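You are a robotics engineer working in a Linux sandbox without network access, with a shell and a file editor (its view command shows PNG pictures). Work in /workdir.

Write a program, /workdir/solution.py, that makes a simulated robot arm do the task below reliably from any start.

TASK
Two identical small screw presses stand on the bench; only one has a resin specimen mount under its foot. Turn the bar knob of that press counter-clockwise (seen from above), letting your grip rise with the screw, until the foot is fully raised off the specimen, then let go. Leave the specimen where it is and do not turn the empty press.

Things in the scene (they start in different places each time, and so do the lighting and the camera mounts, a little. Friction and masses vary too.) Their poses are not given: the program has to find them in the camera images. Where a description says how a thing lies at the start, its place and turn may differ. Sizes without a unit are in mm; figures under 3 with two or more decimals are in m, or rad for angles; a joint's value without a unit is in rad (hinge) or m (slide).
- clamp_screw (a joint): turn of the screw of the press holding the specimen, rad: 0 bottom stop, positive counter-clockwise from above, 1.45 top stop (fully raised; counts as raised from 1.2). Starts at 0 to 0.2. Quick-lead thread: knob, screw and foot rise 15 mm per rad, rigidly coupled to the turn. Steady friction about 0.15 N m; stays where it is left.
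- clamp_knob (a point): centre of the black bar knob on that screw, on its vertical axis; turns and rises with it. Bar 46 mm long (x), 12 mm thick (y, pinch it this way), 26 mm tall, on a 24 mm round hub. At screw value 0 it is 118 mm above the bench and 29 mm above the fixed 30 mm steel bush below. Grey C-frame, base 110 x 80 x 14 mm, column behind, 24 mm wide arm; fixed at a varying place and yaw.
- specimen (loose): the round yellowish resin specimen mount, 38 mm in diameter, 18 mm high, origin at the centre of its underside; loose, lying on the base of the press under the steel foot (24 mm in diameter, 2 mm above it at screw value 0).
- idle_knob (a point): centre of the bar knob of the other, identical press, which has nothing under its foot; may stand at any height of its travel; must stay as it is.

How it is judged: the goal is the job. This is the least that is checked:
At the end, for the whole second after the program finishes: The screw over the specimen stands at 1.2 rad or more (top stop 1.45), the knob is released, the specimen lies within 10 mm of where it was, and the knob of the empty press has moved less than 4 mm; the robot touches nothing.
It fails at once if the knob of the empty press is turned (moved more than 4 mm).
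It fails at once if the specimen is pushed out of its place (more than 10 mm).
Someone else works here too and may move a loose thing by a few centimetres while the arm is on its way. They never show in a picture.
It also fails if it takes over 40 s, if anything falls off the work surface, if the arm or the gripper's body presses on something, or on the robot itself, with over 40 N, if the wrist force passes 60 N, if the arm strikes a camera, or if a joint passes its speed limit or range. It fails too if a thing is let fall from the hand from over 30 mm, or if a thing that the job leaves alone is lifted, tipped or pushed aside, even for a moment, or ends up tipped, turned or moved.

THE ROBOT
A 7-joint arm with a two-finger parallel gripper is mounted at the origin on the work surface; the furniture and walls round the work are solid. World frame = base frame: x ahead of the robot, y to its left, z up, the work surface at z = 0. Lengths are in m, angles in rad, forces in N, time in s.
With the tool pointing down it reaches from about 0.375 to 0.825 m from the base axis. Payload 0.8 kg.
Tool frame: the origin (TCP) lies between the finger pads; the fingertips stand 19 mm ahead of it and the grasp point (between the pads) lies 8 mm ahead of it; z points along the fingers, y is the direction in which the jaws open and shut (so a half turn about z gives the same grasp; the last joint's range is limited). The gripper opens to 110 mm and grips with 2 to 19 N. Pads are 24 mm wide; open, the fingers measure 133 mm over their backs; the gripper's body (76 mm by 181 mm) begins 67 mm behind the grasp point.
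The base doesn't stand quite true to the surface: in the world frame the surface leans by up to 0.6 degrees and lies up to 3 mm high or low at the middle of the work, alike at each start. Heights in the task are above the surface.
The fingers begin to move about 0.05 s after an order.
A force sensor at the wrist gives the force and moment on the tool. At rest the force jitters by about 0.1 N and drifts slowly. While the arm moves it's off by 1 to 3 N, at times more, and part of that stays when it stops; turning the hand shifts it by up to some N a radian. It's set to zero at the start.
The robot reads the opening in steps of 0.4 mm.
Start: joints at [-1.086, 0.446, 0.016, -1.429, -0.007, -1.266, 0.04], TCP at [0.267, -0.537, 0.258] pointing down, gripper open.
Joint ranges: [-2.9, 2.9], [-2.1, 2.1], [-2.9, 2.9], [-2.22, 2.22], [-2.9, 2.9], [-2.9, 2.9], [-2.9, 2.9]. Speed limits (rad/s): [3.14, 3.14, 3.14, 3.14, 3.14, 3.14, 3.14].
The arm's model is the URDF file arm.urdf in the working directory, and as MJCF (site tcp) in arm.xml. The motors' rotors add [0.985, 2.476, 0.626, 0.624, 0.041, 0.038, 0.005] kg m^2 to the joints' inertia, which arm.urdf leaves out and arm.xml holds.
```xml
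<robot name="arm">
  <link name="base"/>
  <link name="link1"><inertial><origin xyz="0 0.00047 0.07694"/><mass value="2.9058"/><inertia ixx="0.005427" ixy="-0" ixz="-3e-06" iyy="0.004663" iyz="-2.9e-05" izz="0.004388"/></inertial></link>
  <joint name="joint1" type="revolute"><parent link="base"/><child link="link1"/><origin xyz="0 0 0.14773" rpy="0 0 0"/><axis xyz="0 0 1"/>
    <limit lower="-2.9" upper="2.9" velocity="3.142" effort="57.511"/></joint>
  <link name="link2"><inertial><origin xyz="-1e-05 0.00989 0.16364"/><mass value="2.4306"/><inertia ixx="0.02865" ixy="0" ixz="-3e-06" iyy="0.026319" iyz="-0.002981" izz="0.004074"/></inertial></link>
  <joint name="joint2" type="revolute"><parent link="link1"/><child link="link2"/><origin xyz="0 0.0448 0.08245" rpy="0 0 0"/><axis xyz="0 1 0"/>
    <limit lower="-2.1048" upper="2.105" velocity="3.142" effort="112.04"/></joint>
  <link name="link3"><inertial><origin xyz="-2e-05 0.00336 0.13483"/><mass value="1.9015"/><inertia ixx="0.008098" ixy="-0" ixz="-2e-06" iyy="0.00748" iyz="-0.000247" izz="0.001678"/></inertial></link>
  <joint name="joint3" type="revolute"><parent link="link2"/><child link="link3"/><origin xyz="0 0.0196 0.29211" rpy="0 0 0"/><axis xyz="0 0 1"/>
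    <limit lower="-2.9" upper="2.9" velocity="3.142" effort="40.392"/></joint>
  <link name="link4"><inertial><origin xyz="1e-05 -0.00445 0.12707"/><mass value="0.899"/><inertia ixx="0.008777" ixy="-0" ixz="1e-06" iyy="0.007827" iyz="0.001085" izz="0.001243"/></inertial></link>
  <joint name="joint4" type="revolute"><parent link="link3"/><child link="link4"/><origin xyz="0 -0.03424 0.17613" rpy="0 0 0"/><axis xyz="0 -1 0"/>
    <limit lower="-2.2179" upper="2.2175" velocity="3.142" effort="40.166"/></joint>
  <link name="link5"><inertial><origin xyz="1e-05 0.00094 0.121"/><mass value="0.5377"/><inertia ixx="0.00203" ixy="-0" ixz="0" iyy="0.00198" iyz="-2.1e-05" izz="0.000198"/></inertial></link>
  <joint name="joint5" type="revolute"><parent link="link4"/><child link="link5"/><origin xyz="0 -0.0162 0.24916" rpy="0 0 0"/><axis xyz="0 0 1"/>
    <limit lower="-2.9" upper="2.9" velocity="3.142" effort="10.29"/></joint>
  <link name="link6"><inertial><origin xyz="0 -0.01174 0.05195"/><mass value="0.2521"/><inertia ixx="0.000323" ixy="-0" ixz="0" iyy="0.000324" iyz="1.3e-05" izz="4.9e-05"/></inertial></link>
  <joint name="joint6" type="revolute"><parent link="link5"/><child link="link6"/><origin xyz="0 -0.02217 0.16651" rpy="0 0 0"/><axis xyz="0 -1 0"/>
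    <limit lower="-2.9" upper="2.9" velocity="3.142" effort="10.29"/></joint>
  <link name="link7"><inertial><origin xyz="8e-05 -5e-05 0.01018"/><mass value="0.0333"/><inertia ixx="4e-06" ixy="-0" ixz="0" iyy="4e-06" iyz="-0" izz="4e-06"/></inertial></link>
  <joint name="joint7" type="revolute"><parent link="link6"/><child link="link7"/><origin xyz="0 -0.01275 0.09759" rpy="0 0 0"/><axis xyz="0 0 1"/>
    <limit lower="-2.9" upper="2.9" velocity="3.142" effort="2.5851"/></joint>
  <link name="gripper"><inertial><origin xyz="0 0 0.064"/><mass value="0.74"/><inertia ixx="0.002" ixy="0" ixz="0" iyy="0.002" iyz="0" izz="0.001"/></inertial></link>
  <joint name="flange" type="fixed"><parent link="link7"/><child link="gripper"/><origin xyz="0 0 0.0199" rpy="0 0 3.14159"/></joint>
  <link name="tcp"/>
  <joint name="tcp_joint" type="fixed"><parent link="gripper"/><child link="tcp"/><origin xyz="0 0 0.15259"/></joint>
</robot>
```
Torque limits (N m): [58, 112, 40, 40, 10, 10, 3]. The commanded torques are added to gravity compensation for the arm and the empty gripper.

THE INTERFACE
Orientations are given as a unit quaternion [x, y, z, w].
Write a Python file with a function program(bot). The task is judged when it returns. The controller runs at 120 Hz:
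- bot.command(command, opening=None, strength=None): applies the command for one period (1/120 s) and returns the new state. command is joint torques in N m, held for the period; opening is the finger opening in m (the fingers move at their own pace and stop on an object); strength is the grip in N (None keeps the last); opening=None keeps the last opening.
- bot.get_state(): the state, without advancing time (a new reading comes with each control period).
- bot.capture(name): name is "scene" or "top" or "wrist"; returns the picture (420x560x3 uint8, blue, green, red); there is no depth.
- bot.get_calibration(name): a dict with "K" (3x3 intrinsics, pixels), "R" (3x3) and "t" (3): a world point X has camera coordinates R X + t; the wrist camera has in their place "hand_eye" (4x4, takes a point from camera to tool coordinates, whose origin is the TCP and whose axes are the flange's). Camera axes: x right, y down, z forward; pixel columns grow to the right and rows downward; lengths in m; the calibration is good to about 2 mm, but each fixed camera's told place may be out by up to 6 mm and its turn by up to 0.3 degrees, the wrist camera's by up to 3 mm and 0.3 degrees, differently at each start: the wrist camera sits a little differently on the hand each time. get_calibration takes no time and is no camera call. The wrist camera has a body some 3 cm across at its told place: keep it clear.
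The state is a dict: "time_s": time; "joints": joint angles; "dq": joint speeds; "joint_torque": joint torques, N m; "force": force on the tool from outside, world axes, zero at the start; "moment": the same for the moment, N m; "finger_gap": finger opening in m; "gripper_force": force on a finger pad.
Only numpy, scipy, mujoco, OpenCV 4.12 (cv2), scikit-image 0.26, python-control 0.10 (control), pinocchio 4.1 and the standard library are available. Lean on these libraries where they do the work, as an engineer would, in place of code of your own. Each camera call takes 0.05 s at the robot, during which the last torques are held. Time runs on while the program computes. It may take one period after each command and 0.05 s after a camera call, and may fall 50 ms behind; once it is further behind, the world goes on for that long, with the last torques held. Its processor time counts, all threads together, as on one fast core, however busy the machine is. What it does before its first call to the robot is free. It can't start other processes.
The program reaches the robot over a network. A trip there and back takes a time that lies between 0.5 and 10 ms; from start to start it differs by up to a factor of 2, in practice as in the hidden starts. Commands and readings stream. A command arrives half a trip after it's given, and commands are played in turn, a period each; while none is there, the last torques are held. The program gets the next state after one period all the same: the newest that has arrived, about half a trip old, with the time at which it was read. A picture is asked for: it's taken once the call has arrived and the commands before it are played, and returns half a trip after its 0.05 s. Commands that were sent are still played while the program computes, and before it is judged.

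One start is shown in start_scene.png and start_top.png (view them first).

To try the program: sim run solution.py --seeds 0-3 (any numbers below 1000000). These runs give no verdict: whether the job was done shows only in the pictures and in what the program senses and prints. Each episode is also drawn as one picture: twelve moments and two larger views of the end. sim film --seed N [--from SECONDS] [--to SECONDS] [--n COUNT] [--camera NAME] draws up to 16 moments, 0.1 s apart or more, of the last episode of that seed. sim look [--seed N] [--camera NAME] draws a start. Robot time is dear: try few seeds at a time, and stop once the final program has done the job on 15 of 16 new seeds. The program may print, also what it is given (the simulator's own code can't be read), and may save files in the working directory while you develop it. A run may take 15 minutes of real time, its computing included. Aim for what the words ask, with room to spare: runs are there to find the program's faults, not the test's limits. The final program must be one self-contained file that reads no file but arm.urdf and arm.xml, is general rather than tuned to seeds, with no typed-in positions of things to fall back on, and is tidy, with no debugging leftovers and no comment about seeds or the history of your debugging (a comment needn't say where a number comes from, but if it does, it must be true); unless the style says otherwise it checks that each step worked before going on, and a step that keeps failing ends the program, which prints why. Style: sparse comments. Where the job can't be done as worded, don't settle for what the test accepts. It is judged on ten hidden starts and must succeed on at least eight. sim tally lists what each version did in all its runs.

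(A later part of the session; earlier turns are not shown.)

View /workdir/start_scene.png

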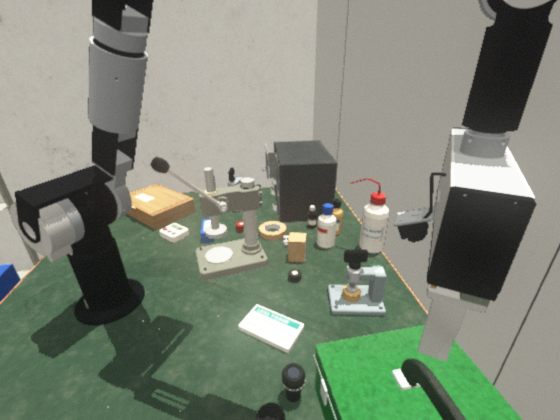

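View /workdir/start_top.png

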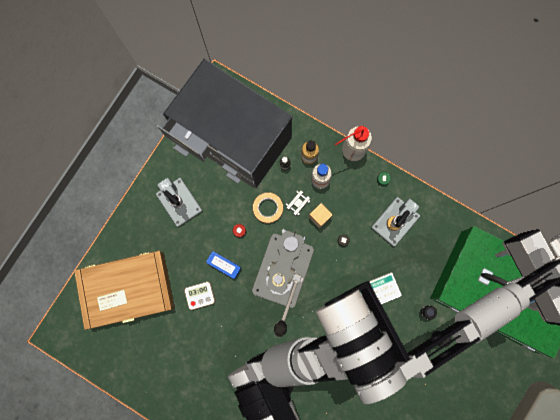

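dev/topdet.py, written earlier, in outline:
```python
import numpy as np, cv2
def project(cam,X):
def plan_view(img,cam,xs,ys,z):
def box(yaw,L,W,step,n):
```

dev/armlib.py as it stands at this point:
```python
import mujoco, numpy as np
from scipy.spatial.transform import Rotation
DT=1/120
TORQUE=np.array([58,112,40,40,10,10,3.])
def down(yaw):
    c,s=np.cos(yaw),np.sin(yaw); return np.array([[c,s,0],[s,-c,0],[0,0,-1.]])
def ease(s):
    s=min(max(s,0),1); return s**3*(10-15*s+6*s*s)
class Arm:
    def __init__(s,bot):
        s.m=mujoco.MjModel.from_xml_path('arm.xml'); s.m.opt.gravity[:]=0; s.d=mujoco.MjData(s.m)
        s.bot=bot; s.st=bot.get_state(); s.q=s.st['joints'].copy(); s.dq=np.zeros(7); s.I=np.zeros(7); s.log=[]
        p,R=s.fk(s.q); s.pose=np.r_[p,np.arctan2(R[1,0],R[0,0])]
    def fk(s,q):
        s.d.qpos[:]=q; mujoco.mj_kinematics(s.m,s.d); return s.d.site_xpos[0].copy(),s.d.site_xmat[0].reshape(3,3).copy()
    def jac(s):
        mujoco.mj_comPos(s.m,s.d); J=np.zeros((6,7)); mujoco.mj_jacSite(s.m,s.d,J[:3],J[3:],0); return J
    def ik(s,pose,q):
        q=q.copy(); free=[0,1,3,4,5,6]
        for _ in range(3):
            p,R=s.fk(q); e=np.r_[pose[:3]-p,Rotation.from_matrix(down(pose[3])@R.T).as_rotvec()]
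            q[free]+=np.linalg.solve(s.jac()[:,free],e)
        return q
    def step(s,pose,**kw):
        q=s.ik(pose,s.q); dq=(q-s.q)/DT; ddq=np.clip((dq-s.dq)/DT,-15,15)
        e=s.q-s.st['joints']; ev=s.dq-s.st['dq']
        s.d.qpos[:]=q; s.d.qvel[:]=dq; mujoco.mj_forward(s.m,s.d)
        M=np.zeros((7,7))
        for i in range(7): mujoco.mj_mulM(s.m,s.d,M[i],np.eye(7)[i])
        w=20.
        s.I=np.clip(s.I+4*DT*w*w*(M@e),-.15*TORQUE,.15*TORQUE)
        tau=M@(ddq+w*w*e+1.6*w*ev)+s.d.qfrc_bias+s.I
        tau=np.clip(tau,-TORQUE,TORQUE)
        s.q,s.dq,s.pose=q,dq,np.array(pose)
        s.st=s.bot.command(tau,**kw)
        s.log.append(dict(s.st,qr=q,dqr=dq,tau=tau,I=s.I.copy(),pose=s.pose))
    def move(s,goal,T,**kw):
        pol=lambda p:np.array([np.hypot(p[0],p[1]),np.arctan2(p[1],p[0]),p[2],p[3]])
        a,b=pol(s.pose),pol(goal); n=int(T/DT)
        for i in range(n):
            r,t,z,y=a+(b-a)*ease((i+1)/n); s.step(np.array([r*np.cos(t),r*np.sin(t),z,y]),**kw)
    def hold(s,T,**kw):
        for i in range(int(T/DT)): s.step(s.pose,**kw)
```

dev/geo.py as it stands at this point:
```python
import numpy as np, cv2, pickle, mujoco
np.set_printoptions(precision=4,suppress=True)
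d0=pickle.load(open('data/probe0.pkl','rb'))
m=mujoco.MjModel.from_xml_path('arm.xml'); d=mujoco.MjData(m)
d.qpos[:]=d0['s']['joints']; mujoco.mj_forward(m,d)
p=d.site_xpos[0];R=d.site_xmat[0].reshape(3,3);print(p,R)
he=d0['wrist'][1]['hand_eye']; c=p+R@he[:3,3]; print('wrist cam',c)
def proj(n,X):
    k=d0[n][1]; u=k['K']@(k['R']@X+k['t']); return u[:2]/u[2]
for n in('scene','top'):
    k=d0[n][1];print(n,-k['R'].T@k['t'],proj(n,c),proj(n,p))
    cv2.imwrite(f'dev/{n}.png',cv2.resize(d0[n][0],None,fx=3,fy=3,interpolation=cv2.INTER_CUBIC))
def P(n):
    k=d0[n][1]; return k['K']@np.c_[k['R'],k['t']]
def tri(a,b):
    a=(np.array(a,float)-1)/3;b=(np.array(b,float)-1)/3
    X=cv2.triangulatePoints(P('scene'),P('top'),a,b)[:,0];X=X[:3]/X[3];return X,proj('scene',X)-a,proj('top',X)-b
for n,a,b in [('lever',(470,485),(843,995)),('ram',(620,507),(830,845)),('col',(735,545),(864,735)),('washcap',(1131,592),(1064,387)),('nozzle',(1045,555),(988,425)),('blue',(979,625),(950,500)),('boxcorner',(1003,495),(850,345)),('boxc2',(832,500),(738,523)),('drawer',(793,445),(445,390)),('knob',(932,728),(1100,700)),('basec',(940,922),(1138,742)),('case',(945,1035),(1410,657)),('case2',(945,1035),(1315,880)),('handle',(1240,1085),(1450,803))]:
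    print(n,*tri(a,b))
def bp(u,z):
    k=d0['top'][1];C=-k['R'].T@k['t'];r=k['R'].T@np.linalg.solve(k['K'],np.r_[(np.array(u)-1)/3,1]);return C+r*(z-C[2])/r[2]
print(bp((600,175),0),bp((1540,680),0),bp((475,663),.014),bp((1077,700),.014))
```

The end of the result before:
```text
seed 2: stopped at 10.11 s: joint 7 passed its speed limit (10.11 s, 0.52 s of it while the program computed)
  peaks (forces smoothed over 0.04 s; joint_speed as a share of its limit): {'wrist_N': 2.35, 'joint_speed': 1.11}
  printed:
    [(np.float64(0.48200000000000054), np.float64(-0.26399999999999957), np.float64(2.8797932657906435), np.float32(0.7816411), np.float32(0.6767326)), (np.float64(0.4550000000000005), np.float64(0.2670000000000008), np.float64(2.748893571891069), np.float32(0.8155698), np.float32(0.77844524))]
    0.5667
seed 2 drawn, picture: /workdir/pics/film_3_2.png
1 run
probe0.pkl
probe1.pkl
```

```bash
cd /workdir; python - <<'E'
s=open('dev/armlib.py').read()
s=s.replace("""        a,b=pol(s.pose),pol(goal); n=int(T/DT)
""","""        a,b=pol(s.pose),pol(goal)
        T=max(T,1.875*abs((b[1]-a[1])-(b[3]-a[3]))/2.0,1.875*abs(b[1]-a[1])/1.2); n=int(T/DT)
""")
open('dev/armlib.py','w').write(s)
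E
(cat dev/armlib.py; sed '/^if __name__/,$d' dev/topdet.py; cat dev/survey_main.py) > dev/survey.py; sim run dev/survey.py --seeds 2; ls data
```

```text
seed 2: ran (22.41 s, 1.64 s of it while the program computed)
  peaks (forces smoothed over 0.04 s; joint_speed as a share of its limit): {'wrist_N': 2.33, 'joint_speed': 0.71}
  printed:
    [(np.float64(0.48200000000000054), np.float64(-0.26399999999999957), np.float64(2.8797932657906435), np.float32(0.7816411), np.float32(0.6767326)), (np.float64(0.4550000000000005), np.float64(0.2670000000000008), np.float64(2.748893571891069), np.float32(0.8155698), np.float32(0.77844524))]
    1.325
    [-8.96585587e-06  2.00111337e-05  7.04530523e-06 -1.54906698e-05
      2.26259583e-05 -1.98514335e-05 -2.38836091e-05]
    [-1.52658239e-06 -7.33459542e-06  1.30730385e-05 -6.57485241e-06
     -2.31914841e-06  3.25988448e-06  1.84134318e-05]
    [-1.01957077e-05 -2.36559643e-05  1.28925037e-05  1.63332416e-05
      8.84020647e-07  2.30921924e-05  3.87669929e-06]
seed 2 drawn, picture: /workdir/pics/film_4_2.png
1 run
probe0.pkl
probe1.pkl
survey2.pkl
```

```bash
cd /workdir; cat > dev/show.py <<'E'
import pickle,cv2,numpy as np,sys
o=pickle.load(open(sys.argv[1],'rb'))
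v=[x[0] for x in o['views']]
cv2.imwrite('dev/m.png',np.vstack([np.hstack(v[i:i+4]) for i in range(0,8,4)]))
try:
    import matplotlib; print('mpl')
except Exception as e: print(e)
E
python dev/show.py data/survey2.pkl
```

View /workdir/dev/m.png

View /workdir/pics/film_4_2.png

```text
mpl
```

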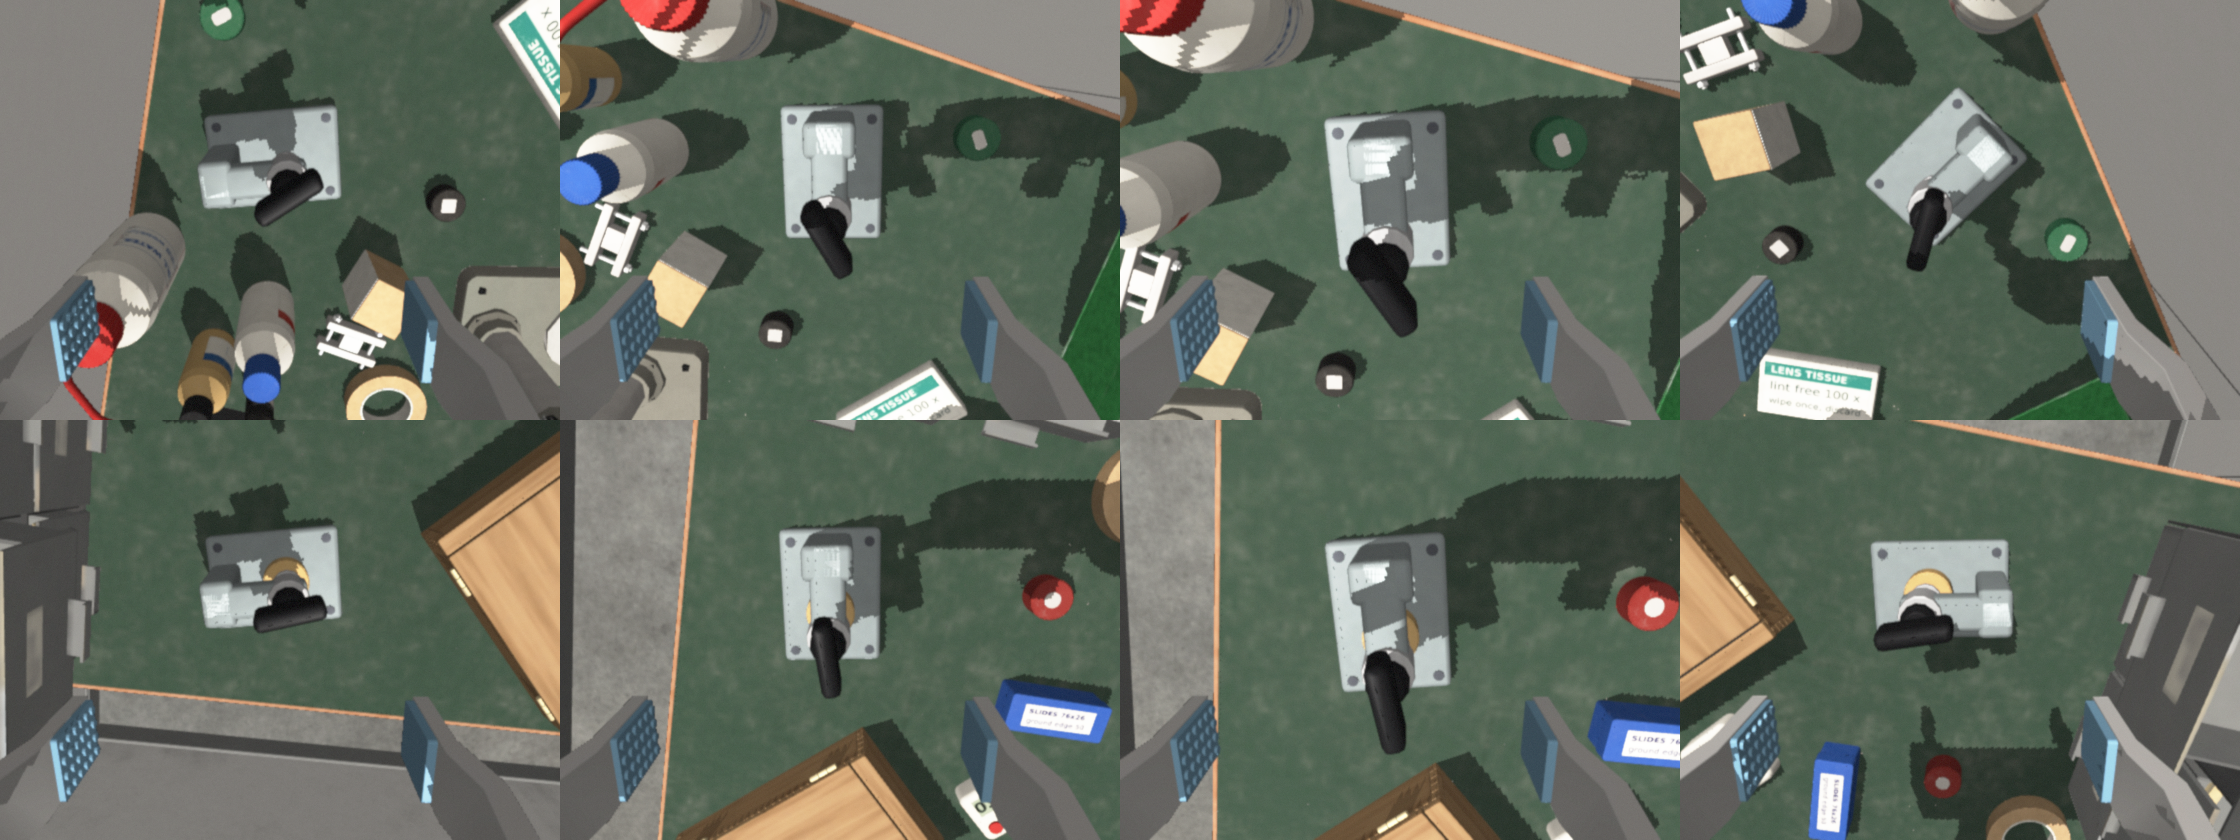

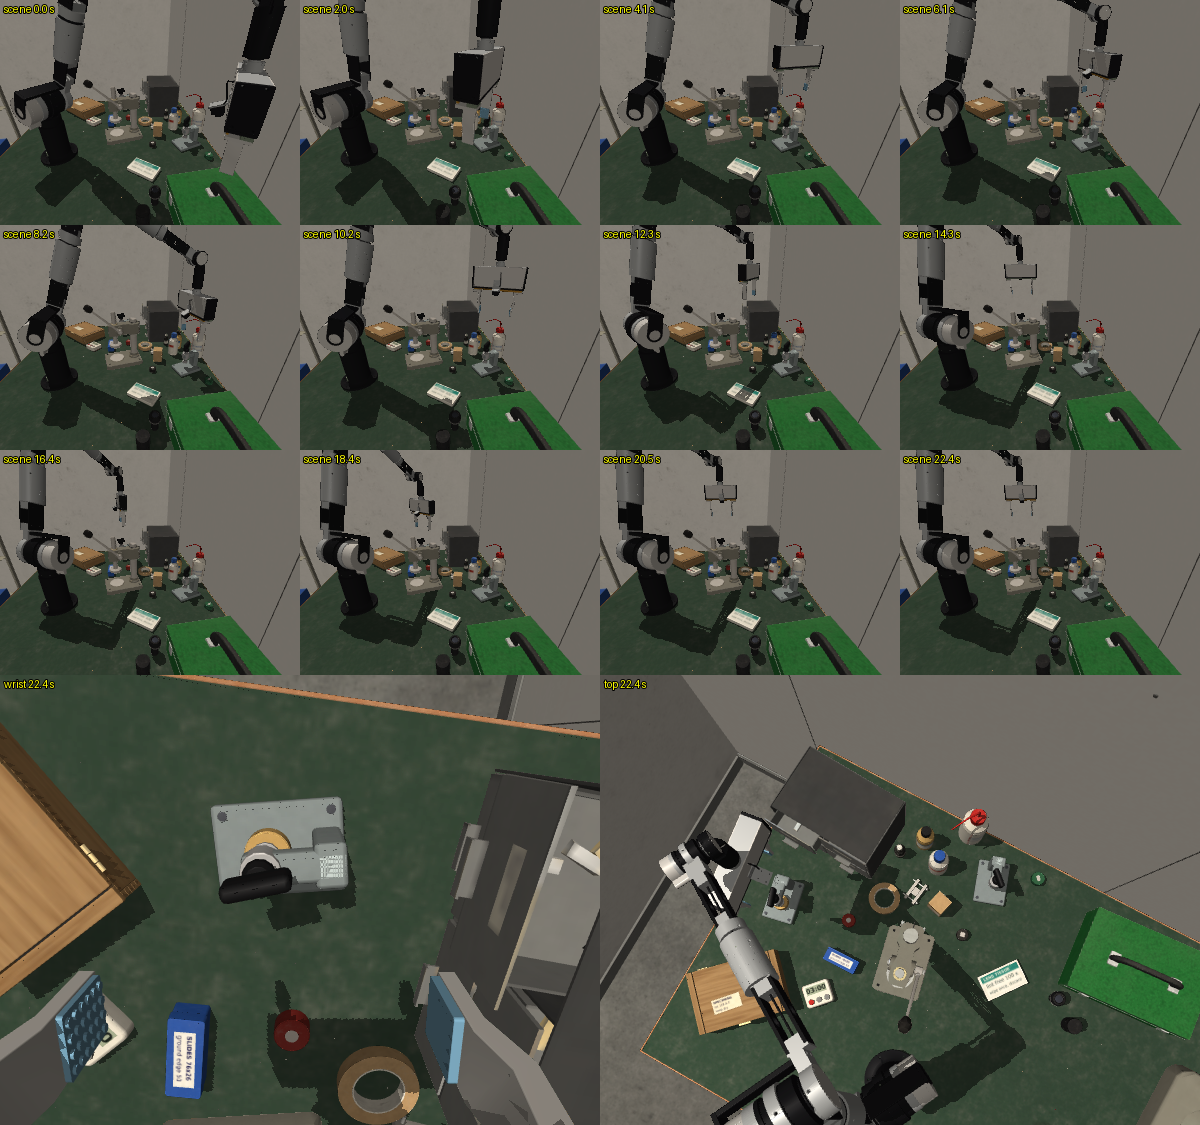

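```bash
cd /workdir; cat > dev/an.py <<'E'
import pickle,cv2,numpy as np,sys
import matplotlib; matplotlib.use('Agg'); import matplotlib.pyplot as plt
sys.path.insert(0,'dev'); from armlib import *
np.set_printoptions(precision=4,suppress=True,linewidth=160)
o=pickle.load(open('data/survey2.pkl','rb')); L=o['log']; g=lambda k:np.array([l[k] for l in L])
t=g('time_s'); f,a=plt.subplots(7,3,figsize=(20,14))
for j in range(7):
    a[j,0].plot(t,(g('qr')-g('joints'))[:,j]); a[j,0].grid()
    a[j,1].plot(t,g('tau')[:,j]); a[j,1].plot(t,g('I')[:,j]); a[j,1].grid()
    a[j,2].plot(g('dq')[:,j],g('I')[:,j],'.',ms=2); a[j,2].grid()
plt.tight_layout(); plt.savefig('dev/p.png',dpi=80)
print(np.unique(np.round(np.diff(t),4),return_counts=True))
class B:
    def get_state(s): return L[0]
arm=Arm(B()); K=o['cal']['K'];he=o['cal']['hand_eye']
def bp(i,u,z):
    p,R=arm.fk(o['views'][i][1]); C=p+R@he[:3,3]; r=R@he[:3,:3]@np.linalg.solve(K,np.r_[u,1]); return C+r*(z-C[2])/r[2],C
for i,u in((0,(162,0)),(0,(133,210)),(1,(230,0)),(1,(559,118)),(2,(260,2)),(2,(559,92)),(3,(356,15)),(3,(495,350))):
    X,C=bp(i,np.array(u,float),0);print(X,X[:2]@[.866,-.5],C[:2]@[.866,-.5])
cr=[]
for i,(u,v) in enumerate([(288,190),(268,235),(262,280),(245,225),(288,185),(268,235),(268,280),(235,205)]):
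    im=o['views'][i][0][v-60:v+60,u-60:u+60]; cr.append(cv2.resize((255*(im/255)**.5).astype(np.uint8),None,fx=4,fy=4,interpolation=cv2.INTER_CUBIC))
cv2.imwrite('dev/m.png',np.vstack([np.hstack(cr[:4]),np.hstack(cr[4:])]))
print(o['views'][2][0][290,230:300:3])
E
python dev/an.py
```

View /workdir/dev/m.png

View /workdir/dev/p.png

```text
(array([0.0083, 0.0084, 0.0583, 0.0584, 0.0666]), array([1472,  740,    6,    1,    1]))
[ 0.525  -0.4069  0.    ] 0.6581003371484785 0.5568371960497228
[ 0.6131 -0.2521  0.    ] 0.6569590925559032 0.5568371960497228
[ 0.6096 -0.2627  0.    ] 0.6592879164845293 0.6320944916113335
[ 0.4702 -0.5004  0.    ] 0.6574377318017612 0.6320944916113335
[ 0.5954 -0.2928  0.    ] 0.6620334236445232 0.6328487406729232
[ 0.4902 -0.4699  0.    ] 0.659441407583899 0.6328487406729232
[ 0.6125 -0.2609  0.    ] 0.6608618732578899 0.5973356108169622
[ 0.4466 -0.5451  0.    ] 0.6593077498452673 0.5973356108169622
[[ 85 104  82]
 [ 84 102  80]
 [ 81 103  79]
 [ 81 102  77]
 [ 77  96  74]
 [ 46  46  46]
 [ 49  48  49]
 [ 56  53  54]
 [ 49  48  49]
 [ 47  45  45]
 [ 44  43  42]
 [ 41  40  40]
 [ 36  36  33]
 [ 33  31  31]
 [ 23  24  23]
 [ 21  18  18]
 [ 24  21  25]
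 [ 13  12  15]
 [ 19  20  21]
 [ 33  38  32]
 [ 89 107  88]
 [ 90 107  89]
 [ 88 106  86]
 [ 84 103  81]]
```

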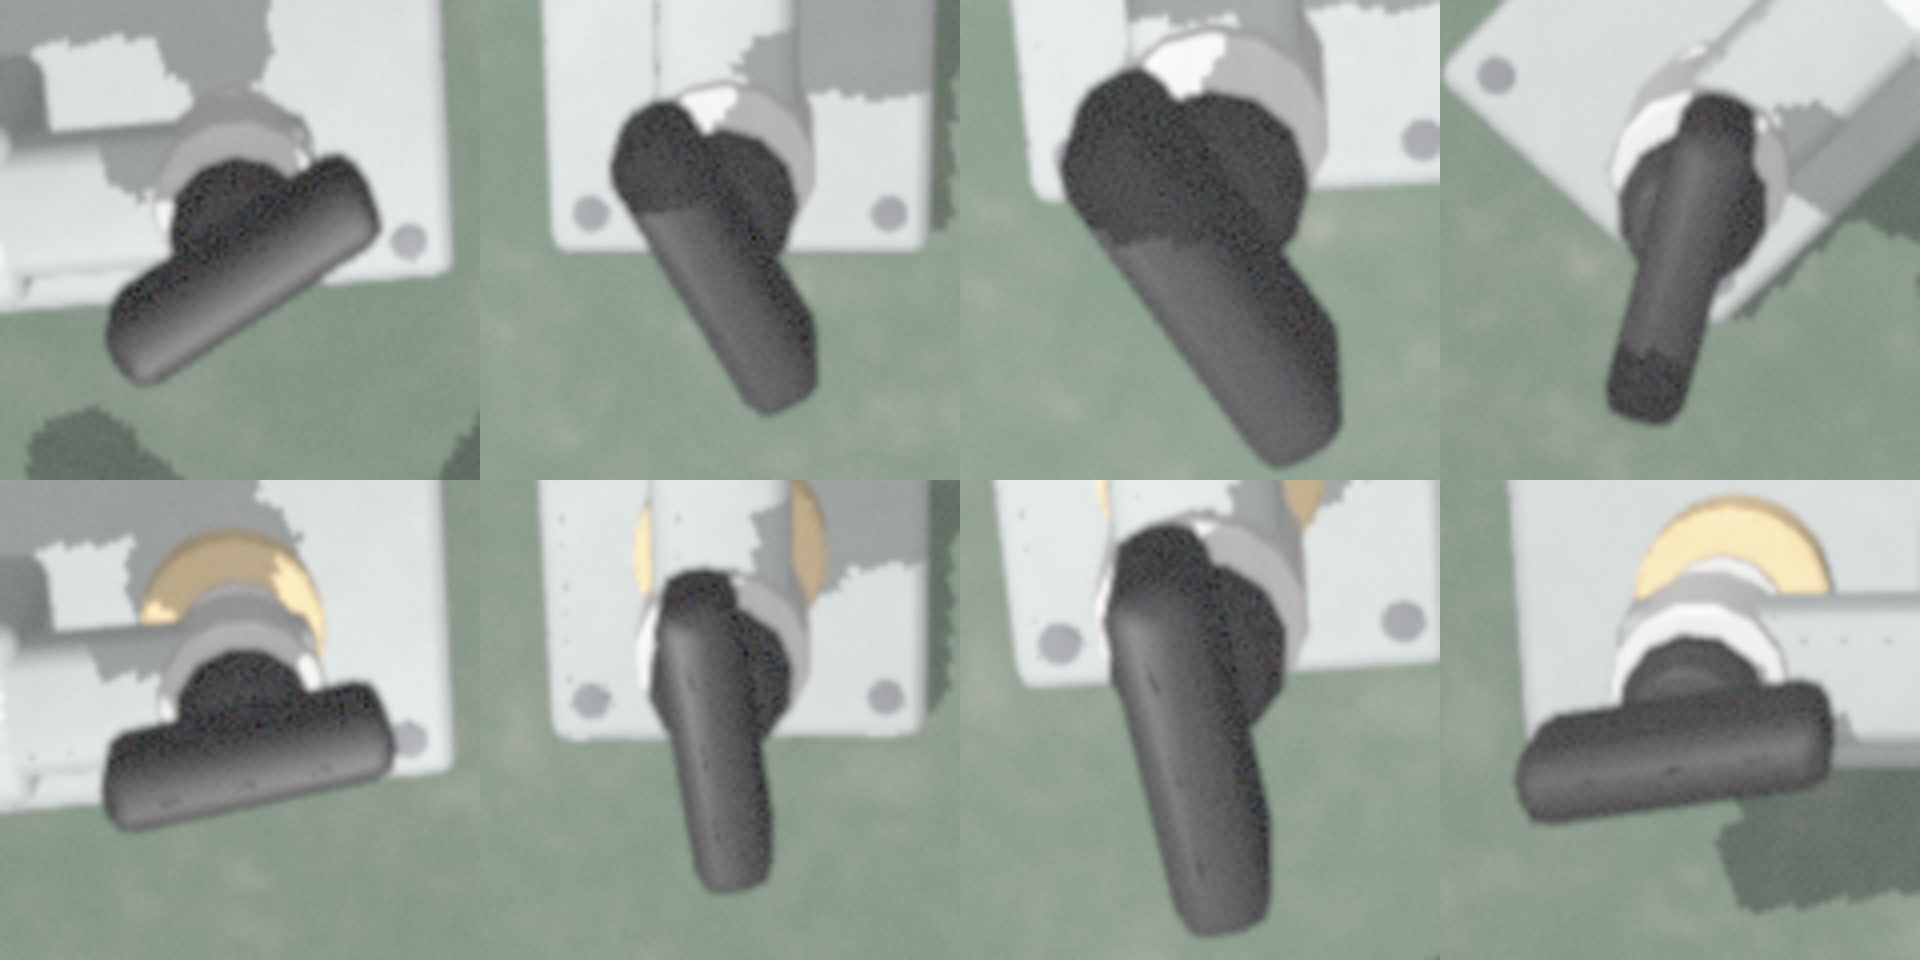

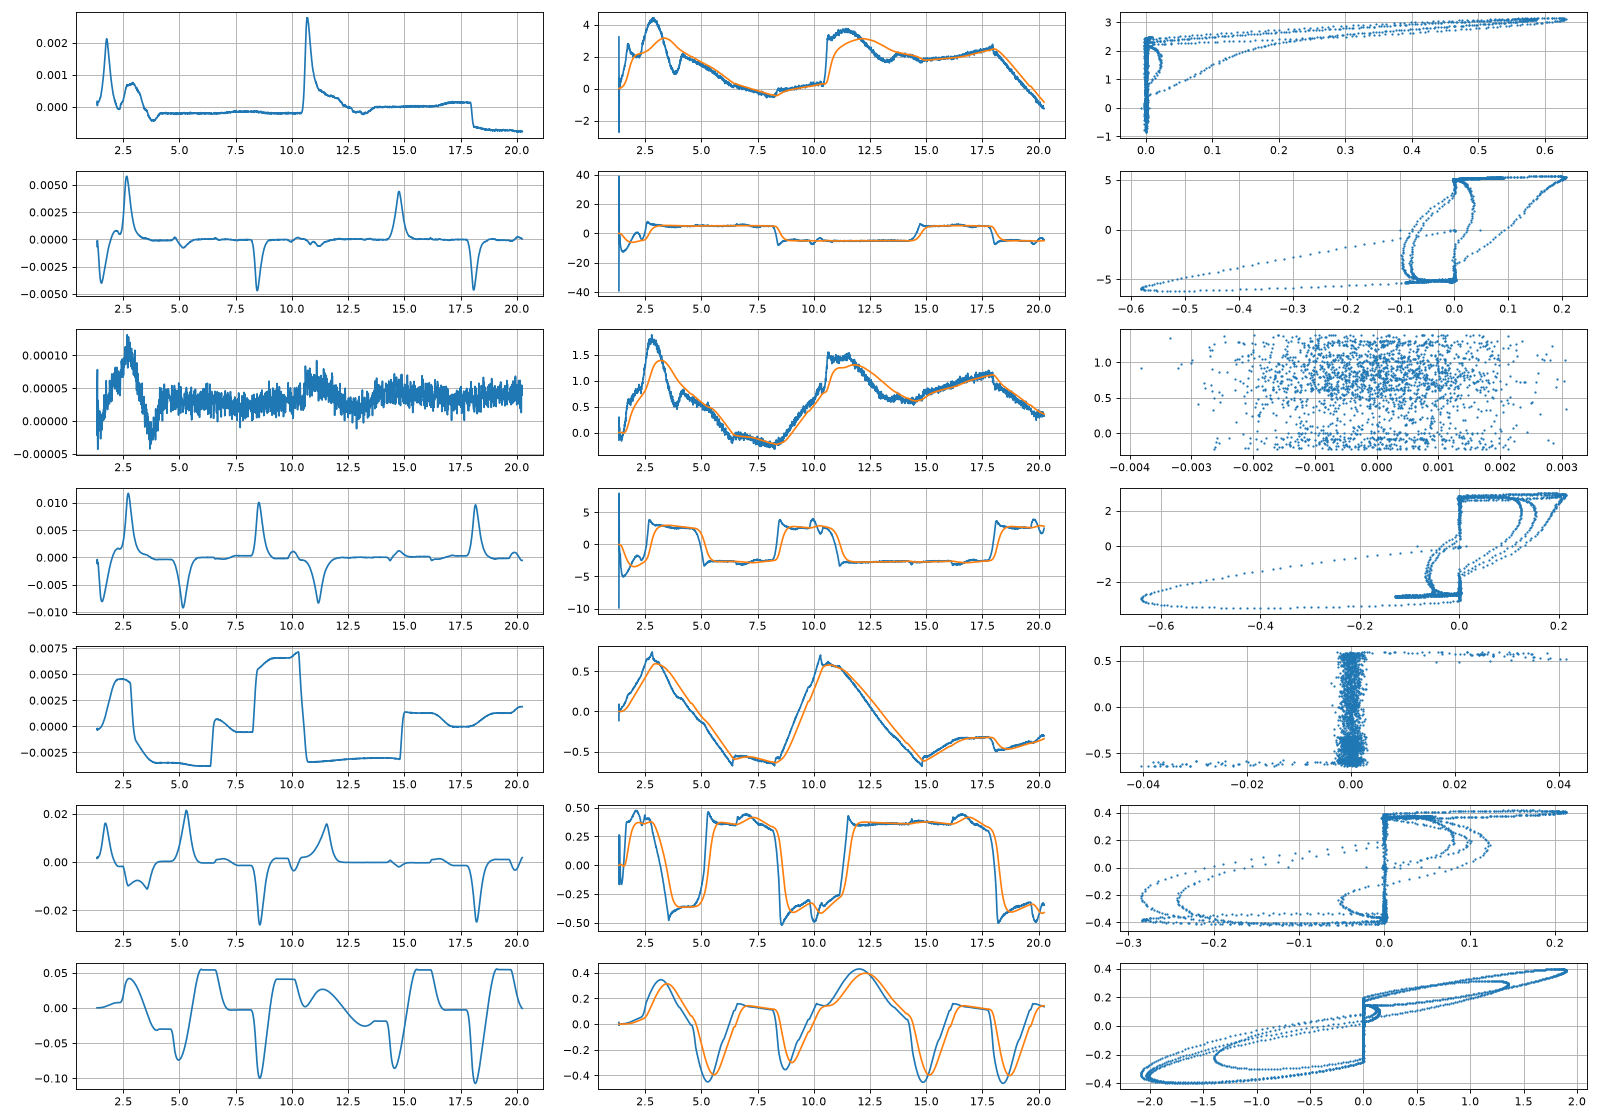

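```bash
cd /workdir; for s in $(seq 13 44); do sim look --seed $s --camera top >/dev/null; done; ls pics | grep look | wc -l
cat > dev/dist.py <<'E'
import pickle,cv2,numpy as np,sys
sys.path.insert(0,'dev'); from topdet import *
cv2.setNumThreads(1)
np.set_printoptions(precision=3,suppress=True,linewidth=200)
ref,k=pickle.load(open('data/probe0.pkl','rb'))['top']; K,R,t=k['K'],k['R'],k['t']
sift=cv2.SIFT_create(); k0,d0=sift.detectAndCompute(ref,None); out=[]
for n in range(5,49):
    im=cv2.imread(f'pics/look_{n}.png'); k1,d1=sift.detectAndCompute(im,None)
    m=[a for a,b in cv2.BFMatcher().knnMatch(d1,d0,k=2) if a.distance<.75*b.distance]
    H,_=cv2.findHomography(np.float32([k1[a.queryIdx].pt for a in m]),np.float32([k0[a.trainIdx].pt for a in m]),cv2.RANSAC,1.5)
    w=cv2.warpPerspective(im,H,(560,420),flags=cv2.INTER_CUBIC,borderMode=cv2.BORDER_REPLICATE); out.append(w)
    o=find(w,(K,R,t)); a,b=sorted(o[:2],key=lambda p:p[1])
    f=lambda p:np.array([p[0],p[1],np.hypot(p[0],p[1]),(p[2]+np.pi/2)%np.pi-np.pi/2,p[3]])
    print(n-4,f(a),'wall %.3f'%(.659-a[0]*.866+a[1]*.5),f(b),'box %.3f'%((b[0]-.495)*-.897+(b[1]-.047)*.44),'%.2f'%o[2][3])
pickle.dump((out,(K,R,t)),open('dev/tops.pkl','wb'))
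E
python dev/dist.py
```

```bash
cd /workdir; cat > dev/fr.py <<'E'
import pickle,numpy as np,sys,mujoco
import matplotlib; matplotlib.use('Agg'); import matplotlib.pyplot as plt
from scipy.signal import savgol_filter as sg
np.set_printoptions(precision=4,suppress=True,linewidth=160)
o=pickle.load(open('data/survey2.pkl','rb')); L=o['log'][10:]; g=lambda k:np.array([l[k] for l in L])
m=mujoco.MjModel.from_xml_path('arm.xml'); m.opt.gravity[:]=0; d=mujoco.MjData(m)
q=g('joints');v=sg(g('dq'),15,2,axis=0);a=sg(g('dq'),15,2,deriv=1,delta=1/120,axis=0);tau=sg(g('tau'),15,2,axis=0);r=[]
for i in range(len(q)):
    d.qpos[:]=q[i];d.qvel[:]=v[i];d.qacc[:]=a[i];mujoco.mj_inverse(m,d);r.append(tau[i]-d.qfrc_inverse)
r=np.array(r); f,ax=plt.subplots(3,3,figsize=(18,12));ax=ax.ravel()
for j in range(7):
    s=abs(v[:,j])>.02; ax[j].plot(v[:,j],r[:,j],'.',ms=2)
    if s.sum()>5: print(j,np.linalg.lstsq(np.c_[np.sign(v[s,j]),v[s,j]],r[s,j],rcond=None)[0])
ax[7].plot(g('time_s'),g('force'));ax[8].plot(g('time_s'),g('moment'))
plt.tight_layout();plt.savefig('dev/p.png',dpi=80)
d0=pickle.load(open('data/probe0.pkl','rb'));k=d0['scene'][1];d.qpos[:]=d0['s']['joints'];mujoco.mj_forward(m,d);p=d.site_xpos[0];R=d.site_xmat[0].reshape(3,3)
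for u in((1205,620),(1260,682),(1320,465)):
    C=-k['R'].T@k['t'];ry=k['R'].T@np.linalg.solve(k['K'],np.r_[(np.array(u)-1)/3,1]);C=R.T@(C-p);ry=R.T@ry;print(C-ry*C[1]/ry[1])
E
python dev/fr.py
```

View /workdir/dev/p.png

```text
48
1 [ 0.368 -0.234  0.436  0.262  0.849] wall 0.223 [0.41  0.288 0.501 0.    0.852] box 0.182 0.39
2 [ 0.47  -0.255  0.535 -0.262  0.784] wall 0.124 [ 0.443  0.273  0.52  -0.393  0.819] box 0.146 0.44
3 [ 0.431 -0.3    0.525  0.393  0.811] wall 0.136 [ 0.44   0.15   0.465 -0.524  0.85 ] box 0.095 0.40
4 [ 0.452 -0.264  0.523 -0.262  0.784] wall 0.136 [0.488 0.255 0.551 0.    0.819] box 0.098 0.40
5 [ 0.356 -0.381  0.521 -0.262  0.777] wall 0.160 [ 0.446  0.267  0.52  -0.524  0.819] box 0.141 0.45
6 [ 0.374 -0.366  0.523  0.393  0.847] wall 0.152 [0.449 0.204 0.493 0.    0.847] box 0.110 0.43
7 [ 0.428 -0.252  0.497 -0.524  0.804] wall 0.162 [0.434 0.231 0.492 0.131 0.802] box 0.136 0.42
8 [ 0.377 -0.321  0.495 -0.785  0.792] wall 0.172 [0.431 0.27  0.509 0.785 0.803] box 0.156 0.44
9 [ 0.47  -0.252  0.533  0.524  0.844] wall 0.126 [0.446 0.195 0.487 0.654 0.808] box 0.109 0.46
10 [ 0.455 -0.285  0.537  0.654  0.828] wall 0.122 [ 0.449  0.195  0.49  -0.393  0.847] box 0.106 0.44
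11 [ 0.413 -0.249  0.482 -0.393  0.768] wall 0.177 [ 0.431  0.321  0.537 -0.524  0.831] box 0.178 0.48
12 [ 0.356 -0.243  0.431 -0.131  0.83 ] wall 0.229 [ 0.407  0.225  0.465 -0.262  0.854] box 0.157 0.44
13 [ 0.41  -0.306  0.512 -0.131  0.826] wall 0.151 [ 0.497  0.243  0.553 -0.393  0.816] box 0.084 0.41
14 [ 0.389 -0.246  0.46   0.524  0.872] wall 0.199 [0.467 0.231 0.521 0.524 0.807] box 0.106 0.46
15 [ 0.071 -0.42   0.426 -0.916  0.46 ] wall 0.388 [-0.025  0.051  0.057  0.524  0.382] box 0.468 0.82
16 [ 0.413 -0.387  0.566  0.131  0.77 ] wall 0.108 [0.434 0.213 0.483 0.393 0.803] box 0.128 0.48
17 [ 0.458 -0.291  0.543  0.     0.805] wall 0.117 [ 0.422  0.258  0.495 -0.131  0.822] box 0.158 0.38
18 [ 0.476 -0.258  0.541 -0.262  0.77 ] wall 0.118 [0.458 0.213 0.505 0.131 0.805] box 0.106 0.43
19 [ 0.485 -0.279  0.56  -0.131  0.787] wall 0.099 [ 0.398  0.213  0.451 -0.262  0.864] box 0.160 0.41
20 [ 0.422 -0.297  0.516  0.131  0.709] wall 0.145 [0.404 0.213 0.457 0.654 0.787] box 0.155 0.40
21 [ 0.437 -0.282  0.52  -0.654  0.794] wall 0.140 [ 0.002  0.042  0.042 -0.916  0.407] box 0.440 0.83
22 [ 0.413 -0.336  0.532  0.131  0.838] wall 0.133 [0.455 0.195 0.495 0.262 0.81 ] box 0.101 0.40
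23 [ 0.434 -0.234  0.493 -0.262  0.81 ] wall 0.166 [0.455 0.306 0.548 0.131 0.789] box 0.150 0.44
24 [ 0.002  0.042  0.042 -0.916  0.403] wall 0.678 [ 0.449  0.198  0.491 -0.654  0.847] box 0.108 0.39
25 [ 0.371 -0.33   0.497  0.131  0.814] wall 0.173 [0.413 0.189 0.454 0.    0.799] box 0.136 0.42
26 [ 0.419 -0.303  0.517 -0.654  0.797] wall 0.145 [ 0.428  0.153  0.455 -0.131  0.811] box 0.107 0.46
27 [ 0.365 -0.267  0.452 -0.393  0.774] wall 0.209 [0.41  0.183 0.449 0.    0.81 ] box 0.136 0.46
28 [ 0.422 -0.279  0.506  0.262  0.807] wall 0.154 [ 0.5    0.258  0.563 -0.524  0.856] box 0.088 0.46
29 [ 0.38  -0.324  0.499 -0.131  0.82 ] wall 0.168 [ 0.407  0.153  0.435 -0.131  0.838] box 0.126 0.40
30 [ 0.443 -0.258  0.513 -0.654  0.781] wall 0.146 [0.488 0.294 0.57  0.131 0.76 ] box 0.115 0.45
31 [ 0.05  -0.42   0.423 -0.916  0.472] wall 0.406 [ 0.443 -0.294  0.532  0.131  0.748] box -0.103 0.47
32 [ 0.362 -0.348  0.502 -0.654  0.756] wall 0.172 [0.398 0.231 0.46  0.393 0.811] box 0.168 0.43
33 [ 0.425 -0.33   0.538 -0.654  0.771] wall 0.126 [0.428 0.219 0.481 0.393 0.813] box 0.136 0.40
34 [ 0.434 -0.225  0.489  0.131  0.807] wall 0.171 [-0.022  0.048  0.053  0.524  0.373] box 0.464 0.38
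35 [ 0.386 -0.369  0.534  0.654  0.87 ] wall 0.140 [0.407 0.237 0.471 0.785 0.814] box 0.163 0.38
36 [ 0.428 -0.291  0.518  0.262  0.837] wall 0.143 [0.476 0.294 0.559 0.131 0.792] box 0.126 0.45
37 [ 0.425 -0.258  0.497  0.131  0.821] wall 0.162 [ 0.416  0.21   0.466 -0.262  0.869] box 0.143 0.41
38 [ 0.464 -0.264  0.534 -0.393  0.786] wall 0.125 [0.434 0.267 0.51  0.    0.817] box 0.152 0.43
39 [ 0.38  -0.285  0.475  0.     0.792] wall 0.187 [ 0.461  0.231  0.516 -0.262  0.825] box 0.111 0.42
40 [ 0.428 -0.282  0.513 -0.654  0.807] wall 0.147 [ 0.434  0.21   0.482 -0.262  0.85 ] box 0.126 0.43
41 [-0.028  0.048  0.056  0.524  0.409] wall 0.707 [0.437 0.252 0.504 0.654 0.807] box 0.142 0.43
42 [ 0.398 -0.255  0.473  0.262  0.852] wall 0.187 [-0.055 -0.003  0.055 -1.571  0.428] box 0.471 0.44
43 [ 0.428 -0.306  0.526 -0.393  0.79 ] wall 0.135 [0.437 0.171 0.469 0.131 0.772] box 0.107 0.43
44 [ 0.431 -0.225  0.486 -0.262  0.794] wall 0.173 [0.458 0.246 0.52  0.393 0.8  ] box 0.121 0.40
```

```text
0 [2.2422 1.5932]
1 [5.038  2.4924]
3 [2.664  1.7154]
4 [ 0.5879 -0.1388]
5 [0.3631 0.3449]
6 [0.1337 0.1561]
[-0.0515  0.     -0.0748]
[-0.032   0.     -0.0571]
[-0.0293  0.     -0.1281]
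```

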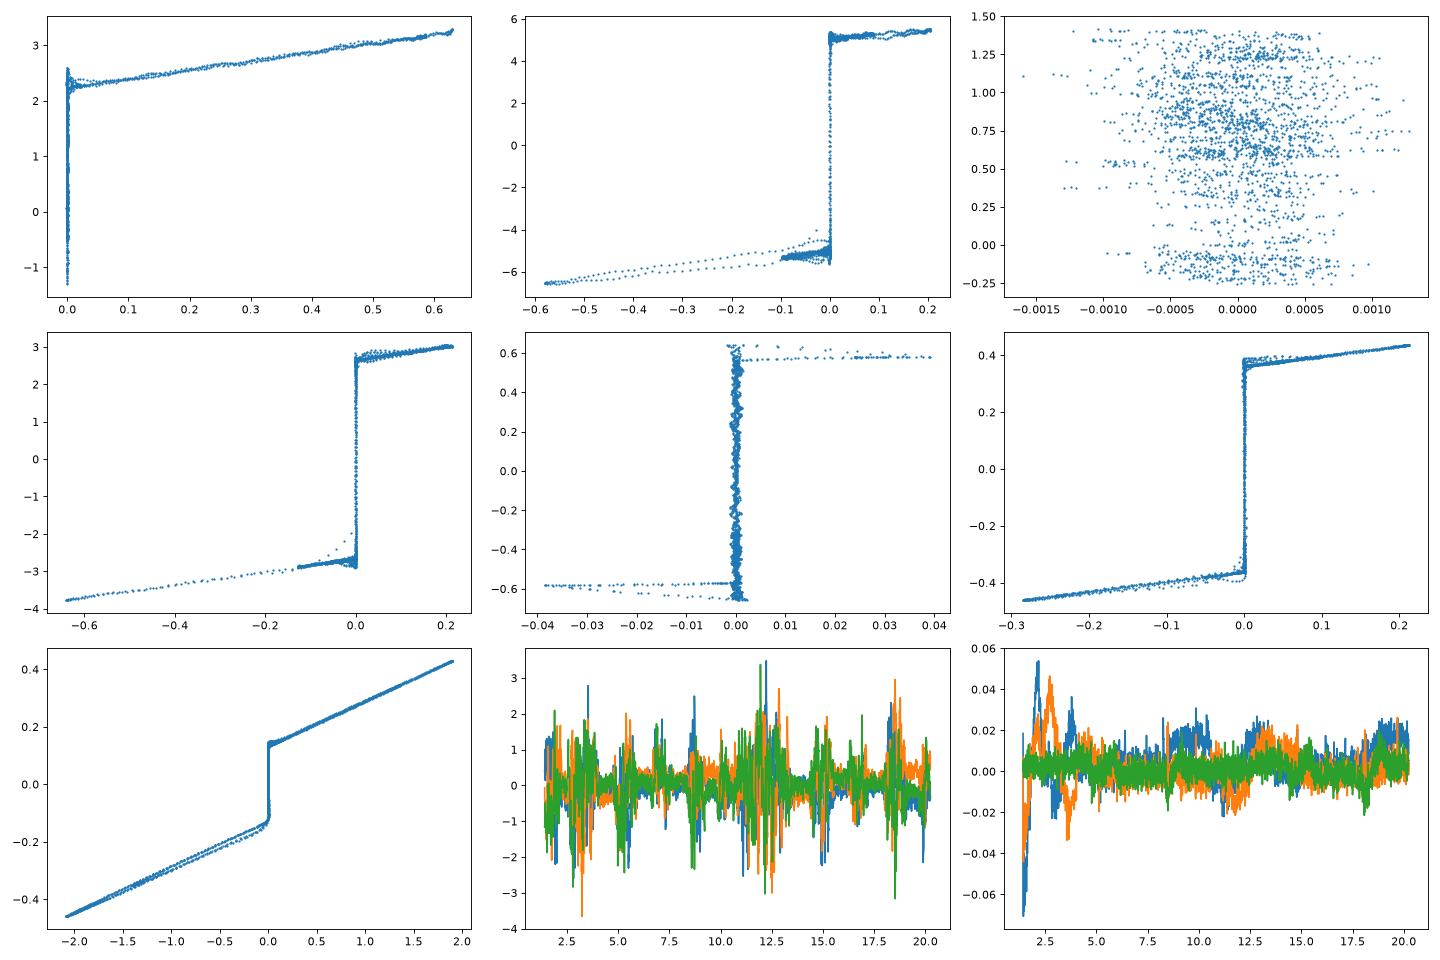

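```bash
cd /workdir; python -c "
import cv2,numpy as np
ims=[cv2.imread(f'pics/look_{i+4}.png') for i in (15,21,24,31,34,41,42,20)]
c=[cv2.resize(i[140:290,120:460],None,fx=2.8,fy=2.8,interpolation=cv2.INTER_CUBIC) for i in ims]
cv2.imwrite('dev/m.png',np.vstack([np.hstack(c[i:i+2]) for i in range(0,8,2)]))
"
```

View /workdir/dev/m.png

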